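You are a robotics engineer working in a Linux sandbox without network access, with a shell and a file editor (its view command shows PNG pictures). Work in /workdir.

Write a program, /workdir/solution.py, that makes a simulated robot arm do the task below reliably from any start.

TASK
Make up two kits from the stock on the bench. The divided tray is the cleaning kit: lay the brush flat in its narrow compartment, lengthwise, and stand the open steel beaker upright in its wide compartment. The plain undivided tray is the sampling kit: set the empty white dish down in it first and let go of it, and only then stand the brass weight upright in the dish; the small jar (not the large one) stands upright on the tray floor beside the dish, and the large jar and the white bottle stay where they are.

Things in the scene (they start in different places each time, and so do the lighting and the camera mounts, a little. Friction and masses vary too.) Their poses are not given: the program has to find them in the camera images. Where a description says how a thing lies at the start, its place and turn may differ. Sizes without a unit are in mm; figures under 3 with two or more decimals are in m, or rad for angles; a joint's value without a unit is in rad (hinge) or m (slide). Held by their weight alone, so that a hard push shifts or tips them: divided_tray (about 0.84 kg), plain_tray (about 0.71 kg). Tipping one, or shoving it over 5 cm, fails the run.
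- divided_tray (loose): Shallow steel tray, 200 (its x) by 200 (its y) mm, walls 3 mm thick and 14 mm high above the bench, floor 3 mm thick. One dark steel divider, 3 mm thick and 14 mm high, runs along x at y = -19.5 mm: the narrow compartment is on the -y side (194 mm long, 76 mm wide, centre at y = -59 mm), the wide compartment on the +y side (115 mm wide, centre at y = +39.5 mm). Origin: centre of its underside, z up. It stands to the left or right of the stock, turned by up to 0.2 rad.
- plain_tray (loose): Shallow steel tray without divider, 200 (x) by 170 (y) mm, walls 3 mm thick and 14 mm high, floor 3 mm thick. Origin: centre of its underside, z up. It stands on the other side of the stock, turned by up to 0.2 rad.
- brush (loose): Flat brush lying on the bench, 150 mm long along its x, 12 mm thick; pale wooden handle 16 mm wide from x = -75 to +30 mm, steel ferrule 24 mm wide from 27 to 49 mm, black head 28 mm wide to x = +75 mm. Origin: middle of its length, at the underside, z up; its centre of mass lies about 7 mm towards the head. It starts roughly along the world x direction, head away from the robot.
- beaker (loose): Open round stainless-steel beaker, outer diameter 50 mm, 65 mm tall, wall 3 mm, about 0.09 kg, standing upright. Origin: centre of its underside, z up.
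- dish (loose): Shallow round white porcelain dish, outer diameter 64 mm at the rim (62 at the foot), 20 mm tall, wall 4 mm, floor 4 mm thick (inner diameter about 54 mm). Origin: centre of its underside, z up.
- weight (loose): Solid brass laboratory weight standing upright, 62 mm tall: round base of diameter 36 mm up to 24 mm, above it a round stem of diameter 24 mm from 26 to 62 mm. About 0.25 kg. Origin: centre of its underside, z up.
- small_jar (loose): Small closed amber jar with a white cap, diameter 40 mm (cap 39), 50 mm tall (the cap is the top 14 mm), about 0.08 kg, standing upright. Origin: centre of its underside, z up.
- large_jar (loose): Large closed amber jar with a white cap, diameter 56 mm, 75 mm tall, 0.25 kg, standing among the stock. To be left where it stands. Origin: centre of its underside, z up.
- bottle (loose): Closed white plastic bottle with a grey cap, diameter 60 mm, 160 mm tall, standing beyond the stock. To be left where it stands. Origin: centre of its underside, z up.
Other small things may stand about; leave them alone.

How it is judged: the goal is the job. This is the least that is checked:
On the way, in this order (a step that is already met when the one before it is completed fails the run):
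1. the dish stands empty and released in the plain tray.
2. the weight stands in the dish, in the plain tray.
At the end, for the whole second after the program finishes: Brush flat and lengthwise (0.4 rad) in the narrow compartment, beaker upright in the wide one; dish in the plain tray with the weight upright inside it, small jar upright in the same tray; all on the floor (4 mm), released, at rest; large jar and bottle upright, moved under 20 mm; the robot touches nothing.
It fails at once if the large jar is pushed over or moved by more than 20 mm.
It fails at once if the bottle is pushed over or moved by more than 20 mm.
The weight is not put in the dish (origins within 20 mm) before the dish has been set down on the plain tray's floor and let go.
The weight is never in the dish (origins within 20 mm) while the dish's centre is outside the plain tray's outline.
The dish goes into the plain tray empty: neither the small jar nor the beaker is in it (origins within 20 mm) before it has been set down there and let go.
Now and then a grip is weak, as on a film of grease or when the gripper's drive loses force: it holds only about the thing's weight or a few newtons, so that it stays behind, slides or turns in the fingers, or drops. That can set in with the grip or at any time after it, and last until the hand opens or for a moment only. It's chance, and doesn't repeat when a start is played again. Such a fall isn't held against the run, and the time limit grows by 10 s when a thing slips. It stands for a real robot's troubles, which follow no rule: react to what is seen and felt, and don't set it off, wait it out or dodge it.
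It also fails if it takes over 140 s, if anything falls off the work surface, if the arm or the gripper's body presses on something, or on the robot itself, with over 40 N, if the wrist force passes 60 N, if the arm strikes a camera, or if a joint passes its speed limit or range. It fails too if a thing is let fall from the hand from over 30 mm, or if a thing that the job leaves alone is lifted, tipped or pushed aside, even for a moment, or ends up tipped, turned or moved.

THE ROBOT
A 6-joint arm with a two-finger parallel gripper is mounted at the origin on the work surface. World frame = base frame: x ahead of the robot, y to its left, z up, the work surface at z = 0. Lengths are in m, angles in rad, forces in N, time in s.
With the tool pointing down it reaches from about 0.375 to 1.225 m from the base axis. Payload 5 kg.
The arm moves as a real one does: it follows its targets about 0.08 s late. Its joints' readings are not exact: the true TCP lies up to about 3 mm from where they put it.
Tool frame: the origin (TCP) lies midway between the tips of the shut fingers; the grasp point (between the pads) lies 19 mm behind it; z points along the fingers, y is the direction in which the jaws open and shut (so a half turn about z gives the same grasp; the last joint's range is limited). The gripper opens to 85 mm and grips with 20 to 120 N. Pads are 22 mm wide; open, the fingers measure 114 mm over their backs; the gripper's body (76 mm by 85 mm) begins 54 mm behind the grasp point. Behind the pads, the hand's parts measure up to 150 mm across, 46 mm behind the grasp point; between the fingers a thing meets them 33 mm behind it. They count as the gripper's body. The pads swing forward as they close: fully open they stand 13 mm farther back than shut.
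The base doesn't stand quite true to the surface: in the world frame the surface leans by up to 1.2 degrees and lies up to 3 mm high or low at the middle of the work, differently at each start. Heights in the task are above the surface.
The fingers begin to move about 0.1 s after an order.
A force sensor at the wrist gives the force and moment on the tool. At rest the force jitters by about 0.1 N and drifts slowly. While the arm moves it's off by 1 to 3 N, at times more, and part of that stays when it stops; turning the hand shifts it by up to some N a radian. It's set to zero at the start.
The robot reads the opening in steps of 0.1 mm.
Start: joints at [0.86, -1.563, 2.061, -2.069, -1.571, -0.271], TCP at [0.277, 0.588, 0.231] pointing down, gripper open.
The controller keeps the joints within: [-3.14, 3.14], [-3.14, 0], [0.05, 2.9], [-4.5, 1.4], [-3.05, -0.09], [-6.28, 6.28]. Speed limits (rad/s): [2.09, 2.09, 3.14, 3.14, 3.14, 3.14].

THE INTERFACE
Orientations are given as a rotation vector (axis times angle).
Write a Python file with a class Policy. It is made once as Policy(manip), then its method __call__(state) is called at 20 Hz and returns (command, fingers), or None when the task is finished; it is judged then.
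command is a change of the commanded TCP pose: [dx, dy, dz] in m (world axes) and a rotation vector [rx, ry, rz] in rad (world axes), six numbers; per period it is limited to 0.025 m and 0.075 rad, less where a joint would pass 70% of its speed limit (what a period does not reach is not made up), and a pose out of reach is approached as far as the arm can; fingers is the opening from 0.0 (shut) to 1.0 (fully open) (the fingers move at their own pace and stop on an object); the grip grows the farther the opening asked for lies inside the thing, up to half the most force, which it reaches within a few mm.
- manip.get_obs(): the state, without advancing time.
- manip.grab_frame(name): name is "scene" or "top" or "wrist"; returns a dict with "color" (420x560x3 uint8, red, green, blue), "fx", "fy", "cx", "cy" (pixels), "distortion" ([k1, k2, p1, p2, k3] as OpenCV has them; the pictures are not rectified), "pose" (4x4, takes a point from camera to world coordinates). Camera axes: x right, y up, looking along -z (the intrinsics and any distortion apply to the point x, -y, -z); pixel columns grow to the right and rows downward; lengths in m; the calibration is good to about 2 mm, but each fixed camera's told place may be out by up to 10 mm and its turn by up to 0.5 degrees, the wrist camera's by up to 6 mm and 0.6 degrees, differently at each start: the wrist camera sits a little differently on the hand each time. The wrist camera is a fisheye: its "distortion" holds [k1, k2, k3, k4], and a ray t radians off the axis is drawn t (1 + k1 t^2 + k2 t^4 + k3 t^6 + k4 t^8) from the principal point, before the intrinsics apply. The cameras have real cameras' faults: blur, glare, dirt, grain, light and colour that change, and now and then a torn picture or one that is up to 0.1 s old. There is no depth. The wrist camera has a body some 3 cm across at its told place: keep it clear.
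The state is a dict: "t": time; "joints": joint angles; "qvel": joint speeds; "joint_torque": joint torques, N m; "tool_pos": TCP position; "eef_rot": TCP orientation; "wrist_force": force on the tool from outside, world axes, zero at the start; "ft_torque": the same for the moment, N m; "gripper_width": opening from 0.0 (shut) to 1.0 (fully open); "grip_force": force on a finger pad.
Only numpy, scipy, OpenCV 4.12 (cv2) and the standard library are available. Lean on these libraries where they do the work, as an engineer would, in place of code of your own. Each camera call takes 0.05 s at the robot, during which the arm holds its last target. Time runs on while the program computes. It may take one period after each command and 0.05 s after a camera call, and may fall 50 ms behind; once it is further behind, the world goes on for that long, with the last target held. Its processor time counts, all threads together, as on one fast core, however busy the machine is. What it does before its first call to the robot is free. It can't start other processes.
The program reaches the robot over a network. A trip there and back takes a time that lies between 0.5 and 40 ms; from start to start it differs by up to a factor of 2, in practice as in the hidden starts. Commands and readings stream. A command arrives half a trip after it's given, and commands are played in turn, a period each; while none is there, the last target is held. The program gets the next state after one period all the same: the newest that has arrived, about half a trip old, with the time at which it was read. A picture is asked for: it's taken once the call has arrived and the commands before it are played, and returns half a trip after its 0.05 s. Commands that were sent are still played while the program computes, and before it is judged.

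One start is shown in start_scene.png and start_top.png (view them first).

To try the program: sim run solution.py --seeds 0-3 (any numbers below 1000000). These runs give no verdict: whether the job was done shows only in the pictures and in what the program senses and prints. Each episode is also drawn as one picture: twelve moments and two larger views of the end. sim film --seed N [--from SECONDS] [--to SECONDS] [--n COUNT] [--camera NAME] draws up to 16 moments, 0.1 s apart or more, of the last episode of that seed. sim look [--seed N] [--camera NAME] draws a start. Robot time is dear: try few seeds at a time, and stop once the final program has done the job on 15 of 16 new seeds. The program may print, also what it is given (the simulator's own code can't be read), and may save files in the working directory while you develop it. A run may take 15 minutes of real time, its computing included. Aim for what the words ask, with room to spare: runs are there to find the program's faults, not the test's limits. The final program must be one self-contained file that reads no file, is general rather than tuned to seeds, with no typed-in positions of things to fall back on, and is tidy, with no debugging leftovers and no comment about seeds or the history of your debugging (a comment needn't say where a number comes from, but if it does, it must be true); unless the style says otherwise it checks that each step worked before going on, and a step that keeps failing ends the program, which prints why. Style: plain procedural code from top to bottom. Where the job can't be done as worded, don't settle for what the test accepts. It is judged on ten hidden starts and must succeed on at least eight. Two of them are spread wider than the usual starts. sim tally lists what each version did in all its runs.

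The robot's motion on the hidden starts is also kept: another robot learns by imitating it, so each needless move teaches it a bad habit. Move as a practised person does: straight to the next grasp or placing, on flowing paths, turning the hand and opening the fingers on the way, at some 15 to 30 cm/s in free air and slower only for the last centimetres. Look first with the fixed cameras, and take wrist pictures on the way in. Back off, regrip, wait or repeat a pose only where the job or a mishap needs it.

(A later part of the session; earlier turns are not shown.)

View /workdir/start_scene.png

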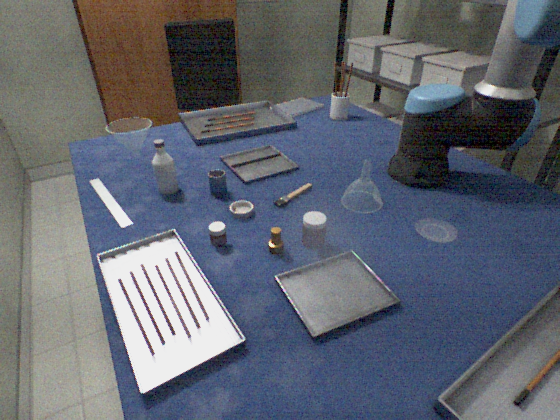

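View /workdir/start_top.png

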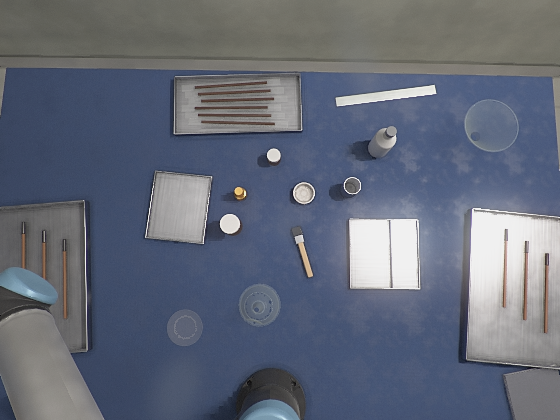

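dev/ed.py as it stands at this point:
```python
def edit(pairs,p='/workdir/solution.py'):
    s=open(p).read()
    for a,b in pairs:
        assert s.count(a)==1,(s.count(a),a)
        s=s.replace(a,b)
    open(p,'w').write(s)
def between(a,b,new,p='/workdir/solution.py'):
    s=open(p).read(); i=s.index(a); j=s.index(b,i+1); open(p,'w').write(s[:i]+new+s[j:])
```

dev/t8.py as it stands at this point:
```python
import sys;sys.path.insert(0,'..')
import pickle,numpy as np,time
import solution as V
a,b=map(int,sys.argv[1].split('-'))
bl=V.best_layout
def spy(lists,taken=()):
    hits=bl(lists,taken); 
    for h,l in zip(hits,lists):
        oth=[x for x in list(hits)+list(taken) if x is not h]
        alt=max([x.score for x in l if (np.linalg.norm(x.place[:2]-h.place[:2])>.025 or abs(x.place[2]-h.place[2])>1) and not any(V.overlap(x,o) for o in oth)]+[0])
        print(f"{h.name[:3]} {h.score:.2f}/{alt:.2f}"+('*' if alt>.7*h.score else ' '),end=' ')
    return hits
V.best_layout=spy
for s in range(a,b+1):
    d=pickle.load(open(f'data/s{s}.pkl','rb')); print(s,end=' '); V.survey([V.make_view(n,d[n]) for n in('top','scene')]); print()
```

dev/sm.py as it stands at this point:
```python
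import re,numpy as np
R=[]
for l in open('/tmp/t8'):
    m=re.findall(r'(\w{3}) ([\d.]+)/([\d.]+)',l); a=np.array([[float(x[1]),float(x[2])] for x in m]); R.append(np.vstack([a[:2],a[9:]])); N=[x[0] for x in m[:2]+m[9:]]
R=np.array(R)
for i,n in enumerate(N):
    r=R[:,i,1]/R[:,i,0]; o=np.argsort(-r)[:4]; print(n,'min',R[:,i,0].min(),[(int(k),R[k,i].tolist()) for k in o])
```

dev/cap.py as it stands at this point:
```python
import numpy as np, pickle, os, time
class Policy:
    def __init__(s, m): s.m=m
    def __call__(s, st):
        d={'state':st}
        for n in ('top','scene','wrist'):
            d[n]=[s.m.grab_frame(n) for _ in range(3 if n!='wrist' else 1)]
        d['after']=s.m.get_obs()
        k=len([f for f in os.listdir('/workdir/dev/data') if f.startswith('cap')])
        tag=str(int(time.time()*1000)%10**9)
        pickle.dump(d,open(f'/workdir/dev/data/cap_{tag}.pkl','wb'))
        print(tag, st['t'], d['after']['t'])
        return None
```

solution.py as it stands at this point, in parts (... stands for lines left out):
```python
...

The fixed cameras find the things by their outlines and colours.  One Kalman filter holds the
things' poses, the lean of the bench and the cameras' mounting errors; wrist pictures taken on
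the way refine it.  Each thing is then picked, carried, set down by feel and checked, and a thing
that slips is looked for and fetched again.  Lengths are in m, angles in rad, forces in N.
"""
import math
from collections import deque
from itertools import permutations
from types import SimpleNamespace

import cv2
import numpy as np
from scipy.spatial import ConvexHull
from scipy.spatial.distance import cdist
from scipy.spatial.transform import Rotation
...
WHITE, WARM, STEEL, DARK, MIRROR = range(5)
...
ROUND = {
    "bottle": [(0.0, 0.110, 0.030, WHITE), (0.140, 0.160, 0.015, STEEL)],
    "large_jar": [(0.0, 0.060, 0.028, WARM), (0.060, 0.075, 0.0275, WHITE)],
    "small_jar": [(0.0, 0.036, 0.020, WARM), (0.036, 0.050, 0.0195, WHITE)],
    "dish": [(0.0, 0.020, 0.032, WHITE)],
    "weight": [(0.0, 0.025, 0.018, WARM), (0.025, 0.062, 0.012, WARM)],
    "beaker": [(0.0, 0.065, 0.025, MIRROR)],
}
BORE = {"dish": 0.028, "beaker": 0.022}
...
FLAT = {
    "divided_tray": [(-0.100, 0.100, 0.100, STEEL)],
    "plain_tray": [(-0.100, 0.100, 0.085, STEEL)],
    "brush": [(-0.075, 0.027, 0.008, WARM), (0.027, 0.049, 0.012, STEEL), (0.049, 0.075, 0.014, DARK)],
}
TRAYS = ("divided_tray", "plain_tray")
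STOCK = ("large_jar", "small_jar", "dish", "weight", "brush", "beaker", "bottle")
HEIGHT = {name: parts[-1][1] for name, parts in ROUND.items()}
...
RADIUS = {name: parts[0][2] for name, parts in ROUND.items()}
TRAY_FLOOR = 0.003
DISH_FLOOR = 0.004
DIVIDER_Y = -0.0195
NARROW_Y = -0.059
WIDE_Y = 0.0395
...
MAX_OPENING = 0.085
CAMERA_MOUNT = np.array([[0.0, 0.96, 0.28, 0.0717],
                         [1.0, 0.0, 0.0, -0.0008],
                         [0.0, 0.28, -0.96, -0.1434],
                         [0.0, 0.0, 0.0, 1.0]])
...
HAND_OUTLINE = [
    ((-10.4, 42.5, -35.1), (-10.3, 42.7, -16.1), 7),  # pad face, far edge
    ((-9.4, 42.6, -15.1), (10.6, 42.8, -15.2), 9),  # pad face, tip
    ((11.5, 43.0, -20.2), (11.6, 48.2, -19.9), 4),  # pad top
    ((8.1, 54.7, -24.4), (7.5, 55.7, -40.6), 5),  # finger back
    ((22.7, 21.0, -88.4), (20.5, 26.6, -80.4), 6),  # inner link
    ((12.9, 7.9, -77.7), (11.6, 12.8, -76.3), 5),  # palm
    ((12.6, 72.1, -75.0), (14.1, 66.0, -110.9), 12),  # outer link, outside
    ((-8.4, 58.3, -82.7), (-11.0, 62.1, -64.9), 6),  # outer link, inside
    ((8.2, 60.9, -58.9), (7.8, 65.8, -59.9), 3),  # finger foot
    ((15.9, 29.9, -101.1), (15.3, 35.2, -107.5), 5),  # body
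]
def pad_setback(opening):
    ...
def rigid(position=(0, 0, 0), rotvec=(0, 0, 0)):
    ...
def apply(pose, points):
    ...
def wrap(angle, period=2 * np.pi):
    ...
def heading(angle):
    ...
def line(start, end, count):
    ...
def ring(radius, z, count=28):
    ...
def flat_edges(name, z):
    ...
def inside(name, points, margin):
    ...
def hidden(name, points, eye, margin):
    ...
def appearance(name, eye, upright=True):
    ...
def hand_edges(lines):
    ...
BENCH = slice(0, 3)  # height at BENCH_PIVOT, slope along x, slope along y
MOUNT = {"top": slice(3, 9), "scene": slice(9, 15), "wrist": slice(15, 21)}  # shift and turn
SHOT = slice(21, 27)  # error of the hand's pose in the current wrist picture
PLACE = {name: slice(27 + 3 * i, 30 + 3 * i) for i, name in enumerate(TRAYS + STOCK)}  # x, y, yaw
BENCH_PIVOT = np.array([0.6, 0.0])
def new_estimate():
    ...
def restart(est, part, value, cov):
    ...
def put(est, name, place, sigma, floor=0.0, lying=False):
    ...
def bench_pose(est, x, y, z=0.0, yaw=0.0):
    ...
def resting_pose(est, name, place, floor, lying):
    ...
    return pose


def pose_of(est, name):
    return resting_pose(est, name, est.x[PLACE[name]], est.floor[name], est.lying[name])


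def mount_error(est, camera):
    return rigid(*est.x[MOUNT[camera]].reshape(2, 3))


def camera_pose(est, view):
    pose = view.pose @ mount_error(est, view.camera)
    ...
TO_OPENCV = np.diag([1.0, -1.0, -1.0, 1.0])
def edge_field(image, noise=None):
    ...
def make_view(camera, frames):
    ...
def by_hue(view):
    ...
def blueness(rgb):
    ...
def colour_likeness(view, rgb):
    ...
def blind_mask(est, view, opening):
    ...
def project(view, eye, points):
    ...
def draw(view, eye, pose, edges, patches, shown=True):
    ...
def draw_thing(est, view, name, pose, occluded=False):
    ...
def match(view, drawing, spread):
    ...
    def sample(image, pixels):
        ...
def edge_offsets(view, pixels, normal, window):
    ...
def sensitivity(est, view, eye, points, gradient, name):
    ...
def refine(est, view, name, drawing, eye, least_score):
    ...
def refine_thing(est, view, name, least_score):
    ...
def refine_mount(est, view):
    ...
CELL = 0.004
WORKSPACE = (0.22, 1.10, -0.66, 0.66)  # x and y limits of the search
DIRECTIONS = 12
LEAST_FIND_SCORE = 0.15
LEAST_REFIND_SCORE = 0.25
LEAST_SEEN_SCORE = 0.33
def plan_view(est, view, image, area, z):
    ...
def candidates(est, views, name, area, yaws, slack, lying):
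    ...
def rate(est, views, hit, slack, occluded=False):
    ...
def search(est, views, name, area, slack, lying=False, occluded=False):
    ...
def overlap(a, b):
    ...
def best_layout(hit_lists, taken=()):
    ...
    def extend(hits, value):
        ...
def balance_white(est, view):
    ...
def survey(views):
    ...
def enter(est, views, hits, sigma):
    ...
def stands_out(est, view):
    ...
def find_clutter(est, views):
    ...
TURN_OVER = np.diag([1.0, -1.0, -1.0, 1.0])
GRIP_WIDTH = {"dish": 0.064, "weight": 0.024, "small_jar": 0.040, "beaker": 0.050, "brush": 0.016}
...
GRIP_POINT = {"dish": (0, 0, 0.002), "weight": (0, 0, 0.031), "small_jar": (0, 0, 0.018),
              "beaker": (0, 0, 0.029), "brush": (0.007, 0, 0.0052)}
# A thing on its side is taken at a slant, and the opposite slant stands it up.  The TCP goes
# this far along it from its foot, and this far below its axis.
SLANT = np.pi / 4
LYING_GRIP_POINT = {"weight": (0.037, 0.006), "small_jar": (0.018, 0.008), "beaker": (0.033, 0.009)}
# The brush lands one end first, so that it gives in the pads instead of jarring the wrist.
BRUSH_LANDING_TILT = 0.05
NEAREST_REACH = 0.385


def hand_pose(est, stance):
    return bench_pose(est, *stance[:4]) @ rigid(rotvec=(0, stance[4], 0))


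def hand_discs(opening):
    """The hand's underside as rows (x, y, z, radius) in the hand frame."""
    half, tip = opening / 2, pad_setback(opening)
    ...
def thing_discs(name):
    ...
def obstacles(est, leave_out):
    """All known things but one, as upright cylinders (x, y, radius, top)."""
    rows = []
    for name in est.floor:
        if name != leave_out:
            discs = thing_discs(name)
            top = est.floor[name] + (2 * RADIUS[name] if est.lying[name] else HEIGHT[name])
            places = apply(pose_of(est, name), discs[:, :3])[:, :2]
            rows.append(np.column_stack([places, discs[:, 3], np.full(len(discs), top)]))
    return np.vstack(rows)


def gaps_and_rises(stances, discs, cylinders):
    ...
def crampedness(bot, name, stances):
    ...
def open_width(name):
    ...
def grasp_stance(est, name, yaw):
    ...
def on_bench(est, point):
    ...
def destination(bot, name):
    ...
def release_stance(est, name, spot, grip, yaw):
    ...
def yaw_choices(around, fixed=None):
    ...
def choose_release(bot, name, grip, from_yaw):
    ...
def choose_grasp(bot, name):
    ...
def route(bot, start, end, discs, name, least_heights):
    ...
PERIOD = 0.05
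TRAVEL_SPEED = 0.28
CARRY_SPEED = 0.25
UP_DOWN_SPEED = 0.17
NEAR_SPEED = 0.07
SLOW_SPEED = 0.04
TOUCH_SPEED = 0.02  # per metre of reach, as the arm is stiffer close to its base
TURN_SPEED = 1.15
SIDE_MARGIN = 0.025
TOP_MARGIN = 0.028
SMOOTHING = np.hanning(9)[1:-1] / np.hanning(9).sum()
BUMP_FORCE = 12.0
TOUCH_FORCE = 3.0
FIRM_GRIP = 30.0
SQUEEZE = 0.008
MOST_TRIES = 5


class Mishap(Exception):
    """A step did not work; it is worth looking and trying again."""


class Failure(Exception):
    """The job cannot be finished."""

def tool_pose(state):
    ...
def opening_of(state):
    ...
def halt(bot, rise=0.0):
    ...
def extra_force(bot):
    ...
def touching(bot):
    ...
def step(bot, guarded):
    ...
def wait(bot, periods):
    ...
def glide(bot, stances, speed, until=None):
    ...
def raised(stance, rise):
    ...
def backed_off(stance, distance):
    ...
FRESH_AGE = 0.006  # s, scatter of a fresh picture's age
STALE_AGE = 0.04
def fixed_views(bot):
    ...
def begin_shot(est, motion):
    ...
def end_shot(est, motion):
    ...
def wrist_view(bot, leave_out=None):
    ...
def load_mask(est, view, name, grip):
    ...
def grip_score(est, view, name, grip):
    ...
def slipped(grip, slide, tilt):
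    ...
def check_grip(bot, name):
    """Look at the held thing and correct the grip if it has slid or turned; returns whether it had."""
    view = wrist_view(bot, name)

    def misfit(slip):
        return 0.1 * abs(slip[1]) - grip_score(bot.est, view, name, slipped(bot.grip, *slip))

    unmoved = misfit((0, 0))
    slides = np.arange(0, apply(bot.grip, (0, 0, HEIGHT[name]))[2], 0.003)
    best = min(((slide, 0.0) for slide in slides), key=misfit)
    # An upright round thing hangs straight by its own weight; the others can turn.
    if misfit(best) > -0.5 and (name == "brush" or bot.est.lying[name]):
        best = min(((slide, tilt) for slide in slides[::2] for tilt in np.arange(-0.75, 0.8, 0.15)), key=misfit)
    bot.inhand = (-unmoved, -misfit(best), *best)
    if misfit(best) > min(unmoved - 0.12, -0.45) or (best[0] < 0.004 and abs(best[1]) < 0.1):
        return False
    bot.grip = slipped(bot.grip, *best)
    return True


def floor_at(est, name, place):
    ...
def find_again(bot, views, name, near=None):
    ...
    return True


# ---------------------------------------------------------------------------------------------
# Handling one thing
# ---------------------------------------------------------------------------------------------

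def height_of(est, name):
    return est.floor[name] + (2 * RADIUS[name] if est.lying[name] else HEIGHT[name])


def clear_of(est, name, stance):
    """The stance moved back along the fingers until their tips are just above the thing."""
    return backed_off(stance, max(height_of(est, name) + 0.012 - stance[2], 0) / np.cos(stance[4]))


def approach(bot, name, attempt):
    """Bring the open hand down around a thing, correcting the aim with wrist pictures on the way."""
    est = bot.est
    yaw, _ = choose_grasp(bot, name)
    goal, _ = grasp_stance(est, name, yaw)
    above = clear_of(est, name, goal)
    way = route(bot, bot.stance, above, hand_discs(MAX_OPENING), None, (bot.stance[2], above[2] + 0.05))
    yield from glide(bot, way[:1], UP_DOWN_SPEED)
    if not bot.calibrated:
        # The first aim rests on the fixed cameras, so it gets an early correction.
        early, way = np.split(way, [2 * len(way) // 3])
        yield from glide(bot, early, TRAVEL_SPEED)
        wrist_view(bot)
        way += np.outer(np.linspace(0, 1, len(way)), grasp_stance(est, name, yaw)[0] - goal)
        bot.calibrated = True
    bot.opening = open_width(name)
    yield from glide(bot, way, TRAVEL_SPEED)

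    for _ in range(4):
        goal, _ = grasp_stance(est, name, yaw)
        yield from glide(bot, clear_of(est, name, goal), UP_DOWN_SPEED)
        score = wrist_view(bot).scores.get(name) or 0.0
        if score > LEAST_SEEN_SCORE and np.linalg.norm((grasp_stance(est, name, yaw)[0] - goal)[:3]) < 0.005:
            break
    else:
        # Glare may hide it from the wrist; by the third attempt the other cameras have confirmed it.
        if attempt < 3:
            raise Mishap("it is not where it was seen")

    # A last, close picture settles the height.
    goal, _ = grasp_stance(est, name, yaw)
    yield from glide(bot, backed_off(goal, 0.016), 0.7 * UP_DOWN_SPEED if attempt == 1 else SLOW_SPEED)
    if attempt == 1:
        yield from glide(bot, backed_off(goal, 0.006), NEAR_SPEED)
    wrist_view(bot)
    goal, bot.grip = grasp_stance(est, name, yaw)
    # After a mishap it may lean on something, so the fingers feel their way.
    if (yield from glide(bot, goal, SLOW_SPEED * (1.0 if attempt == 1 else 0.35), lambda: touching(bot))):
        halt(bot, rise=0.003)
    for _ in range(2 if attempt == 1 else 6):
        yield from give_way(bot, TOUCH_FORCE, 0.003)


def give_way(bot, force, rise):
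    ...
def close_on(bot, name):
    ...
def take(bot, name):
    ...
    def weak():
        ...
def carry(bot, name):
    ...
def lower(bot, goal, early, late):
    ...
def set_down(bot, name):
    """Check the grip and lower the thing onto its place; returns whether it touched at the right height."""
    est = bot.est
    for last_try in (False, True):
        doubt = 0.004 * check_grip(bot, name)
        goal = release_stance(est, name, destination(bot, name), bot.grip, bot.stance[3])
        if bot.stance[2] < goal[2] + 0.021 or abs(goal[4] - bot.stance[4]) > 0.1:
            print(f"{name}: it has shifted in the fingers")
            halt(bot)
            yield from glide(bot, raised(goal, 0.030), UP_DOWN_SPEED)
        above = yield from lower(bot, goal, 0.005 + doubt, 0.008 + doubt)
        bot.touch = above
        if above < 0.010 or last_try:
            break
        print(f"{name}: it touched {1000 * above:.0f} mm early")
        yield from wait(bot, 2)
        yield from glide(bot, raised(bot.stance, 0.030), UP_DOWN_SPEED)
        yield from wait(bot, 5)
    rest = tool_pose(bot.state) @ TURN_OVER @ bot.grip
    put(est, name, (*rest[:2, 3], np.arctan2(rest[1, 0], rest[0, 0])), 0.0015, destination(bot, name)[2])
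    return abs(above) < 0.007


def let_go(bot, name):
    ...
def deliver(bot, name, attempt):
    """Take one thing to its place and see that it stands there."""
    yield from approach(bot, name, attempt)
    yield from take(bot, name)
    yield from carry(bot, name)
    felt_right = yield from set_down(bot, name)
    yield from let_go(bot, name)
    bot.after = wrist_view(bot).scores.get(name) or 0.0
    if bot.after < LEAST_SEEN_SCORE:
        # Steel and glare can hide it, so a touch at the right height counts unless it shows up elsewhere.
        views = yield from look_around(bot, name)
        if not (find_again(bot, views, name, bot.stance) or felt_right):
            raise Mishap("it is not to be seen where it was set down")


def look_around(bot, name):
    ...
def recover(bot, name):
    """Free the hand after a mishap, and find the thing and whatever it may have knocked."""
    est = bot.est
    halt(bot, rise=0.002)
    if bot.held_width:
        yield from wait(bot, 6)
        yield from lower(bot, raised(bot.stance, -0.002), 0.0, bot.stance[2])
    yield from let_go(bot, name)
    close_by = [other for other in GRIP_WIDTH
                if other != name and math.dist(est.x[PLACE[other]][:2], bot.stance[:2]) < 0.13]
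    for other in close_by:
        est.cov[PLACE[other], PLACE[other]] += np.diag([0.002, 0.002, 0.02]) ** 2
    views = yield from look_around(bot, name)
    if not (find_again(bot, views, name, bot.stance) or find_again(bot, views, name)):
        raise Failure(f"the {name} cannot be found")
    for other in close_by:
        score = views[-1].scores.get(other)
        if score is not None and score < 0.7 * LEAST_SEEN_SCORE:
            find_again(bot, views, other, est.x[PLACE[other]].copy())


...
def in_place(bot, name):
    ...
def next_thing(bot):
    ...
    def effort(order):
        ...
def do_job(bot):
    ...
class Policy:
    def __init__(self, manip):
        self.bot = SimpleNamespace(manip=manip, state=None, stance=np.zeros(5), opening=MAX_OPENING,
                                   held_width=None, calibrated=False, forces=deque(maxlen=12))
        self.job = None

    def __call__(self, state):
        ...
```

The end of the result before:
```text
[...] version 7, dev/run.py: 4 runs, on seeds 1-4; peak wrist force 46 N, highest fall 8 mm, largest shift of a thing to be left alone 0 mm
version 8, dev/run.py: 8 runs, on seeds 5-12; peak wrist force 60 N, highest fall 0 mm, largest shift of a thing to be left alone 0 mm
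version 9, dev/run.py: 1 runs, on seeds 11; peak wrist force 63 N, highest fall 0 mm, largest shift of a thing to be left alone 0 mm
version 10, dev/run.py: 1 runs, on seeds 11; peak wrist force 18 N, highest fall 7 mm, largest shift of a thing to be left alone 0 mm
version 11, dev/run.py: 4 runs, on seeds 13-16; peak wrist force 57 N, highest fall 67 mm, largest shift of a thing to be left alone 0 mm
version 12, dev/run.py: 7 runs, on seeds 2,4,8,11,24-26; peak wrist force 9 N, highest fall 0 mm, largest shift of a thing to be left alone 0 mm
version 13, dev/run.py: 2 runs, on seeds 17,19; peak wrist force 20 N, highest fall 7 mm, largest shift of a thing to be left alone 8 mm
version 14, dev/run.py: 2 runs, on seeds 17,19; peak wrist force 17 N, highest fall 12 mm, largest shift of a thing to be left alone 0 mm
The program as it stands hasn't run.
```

```bash
cd /workdir/dev && cp ../solution.py sol_before_clean.py && cat > /tmp/e.py <<'EOF'
import sys; sys.path.insert(0,'/workdir/dev')
from ed import *
s=open('/workdir/solution.py').read()
import re
s=re.sub(r'    print\("search".*\n','',s)
open('/workdir/solution.py','w').write(s)
edit([
("    bot.inhand = (-unmoved, -misfit(best), *best)\n",""),
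("        bot.touch = above\n",""),
("""    bot.after = wrist_view(bot).scores.get(name) or 0.0
    if bot.after < LEAST_SEEN_SCORE:
""","""    score = wrist_view(bot).scores.get(name) or 0.0
    if score < LEAST_SEEN_SCORE:
"""),
("MOST_TRIES = 5\n\nclass","MOST_TRIES = 5\n\n\nclass"),
("""    if bot.held_width:
        yield from wait(bot, 6)
        yield from lower(bot, raised(bot.stance, -0.002), 0.0, bot.stance[2])
    yield from let_go(bot, name)
""","""    if bot.held_width:
        # It is put down where it is; should it slip out meanwhile, the hand is free all the same.
        with suppress(Mishap):
            yield from wait(bot, 6)
            yield from lower(bot, raised(bot.stance, -0.002), 0.0, bot.stance[2])
    yield from let_go(bot, name)
"""),
("from collections import deque\n","from collections import deque\nfrom contextlib import suppress\n"),
("""def height_of(est, name):
    return est.floor[name] + (2 * RADIUS[name] if est.lying[name] else HEIGHT[name])


""",""),
("""def mount_error(est, camera):""","""def height_of(est, name):
    return est.floor[name] + (2 * RADIUS[name] if est.lying[name] else HEIGHT[name])


def mount_error(est, camera):"""),
("""            top = est.floor[name] + (2 * RADIUS[name] if est.lying[name] else HEIGHT[name])
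            places = apply(pose_of(est, name), discs[:, :3])[:, :2]
            rows.append(np.column_stack([places, discs[:, 3], np.full(len(discs), top)]))
""","""            places = apply(pose_of(est, name), discs[:, :3])[:, :2]
            rows.append(np.column_stack([places, discs[:, 3], np.full(len(discs), height_of(est, name))]))
"""),
("""        self.bot = SimpleNamespace(manip=manip, state=None, stance=np.zeros(5), opening=MAX_OPENING,
                                   held_width=None, calibrated=False, forces=deque(maxlen=12))
""","""        self.bot = SimpleNamespace(
            manip=manip, state=None, last_state=None, forces=deque(maxlen=12),  # what is sensed
            est=None, clutter=None, calibrated=False, held_width=None, grip=None,  # what is known
            stance=np.zeros(5), opening=MAX_OPENING, trail=None, sent_position=None, sent_turn=None)  # what is ordered
"""),
("NEAREST_REACH = 0.385\n","NEAREST_REACH = 0.385\nSIDE_MARGIN = 0.025\nTOP_MARGIN = 0.028\n"),
("TURN_SPEED = 1.15\nSIDE_MARGIN = 0.025\nTOP_MARGIN = 0.028\n","TURN_SPEED = 1.15\n"),
])
EOF
python3 /tmp/e.py; cd ..; python3 -m pyflakes solution.py 2>&1 | head; awk 'length>120{print FILENAME":"NR": "length}' solution.py
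python3 - <<'EOF'
import ast,re
s=open('/workdir/solution.py').read()
t=ast.parse(s)
names=[]
for n in t.body:
    if isinstance(n,(ast.FunctionDef,ast.ClassDef)): names.append(n.name)
    elif isinstance(n,ast.Assign):
        for x in n.targets:
            names+= [y.id for y in ast.walk(x) if isinstance(y,ast.Name)]
    elif isinstance(n,(ast.Import,ast.ImportFrom)): names+=[a.asname or a.name for a in n.names]
for n in names:
    if len(re.findall(r'\b'+n+r'\b',s))<2: print('unused',n)
for f in ast.walk(t):
    if isinstance(f,ast.FunctionDef):
        loads={y.id for y in ast.walk(f) if isinstance(y,ast.Name) and isinstance(y.ctx,ast.Load)}
        st={y.id for y in ast.walk(f) if isinstance(y,ast.Name) and isinstance(y.ctx,ast.Store)}|{a.arg for a in f.args.args}
        u=st-loads-{'_'}
        if u: print(f.name,u)
EOF
cd dev; OMP_NUM_THREADS=1 python3 t8.py 0-71 >/tmp/t8; python3 sm.py
```

```text
unused Policy
div min 0.47 [(52, [0.6, 0.6]), (27, [0.56, 0.51]), (3, [0.58, 0.52]), (34, [0.47, 0.31])]
pla min 0.41 [(16, [0.56, 0.43]), (4, [0.55, 0.25]), (66, [0.54, 0.23]), (65, [0.51, 0.21])]
lar min 0.54 [(14, [0.59, 0.18]), (71, [0.66, 0.2]), (40, [0.76, 0.23]), (22, [0.74, 0.2])]
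sma min 0.47 [(63, [0.79, 0.38]), (29, [0.67, 0.32]), (2, [0.72, 0.34]), (11, [0.5, 0.23])]
dis min 0.29 [(12, [0.32, 0.24]), (59, [0.54, 0.38]), (60, [0.43, 0.27]), (62, [0.39, 0.24])]
wei min 0.38 [(20, [0.51, 0.37]), (60, [0.61, 0.3]), (49, [0.52, 0.2]), (37, [0.49, 0.18])]
bru min 0.44 [(41, [0.68, 0.58]), (18, [0.48, 0.32]), (11, [0.44, 0.29]), (5, [0.51, 0.32])]
bea min 0.36 [(18, [0.47, 0.28]), (37, [0.51, 0.29]), (0, [0.36, 0.19]), (40, [0.52, 0.27])]
bot min 0.34 [(62, [0.35, 0.14]), (70, [0.4, 0.15]), (53, [0.35, 0.13]), (4, [0.38, 0.14])]
Traceback (most recent call last):
  File "/tmp/e.py", line 7, in <module>
    edit([
    ~~~~^^
  File "/workdir/dev/ed.py", line 4, in edit
    assert s.count(a)==1,(s.count(a),a)
           ^^^^^^^^^^^^^
AssertionError: (0, 'MOST_TRIES = 5\n\nclass')
```

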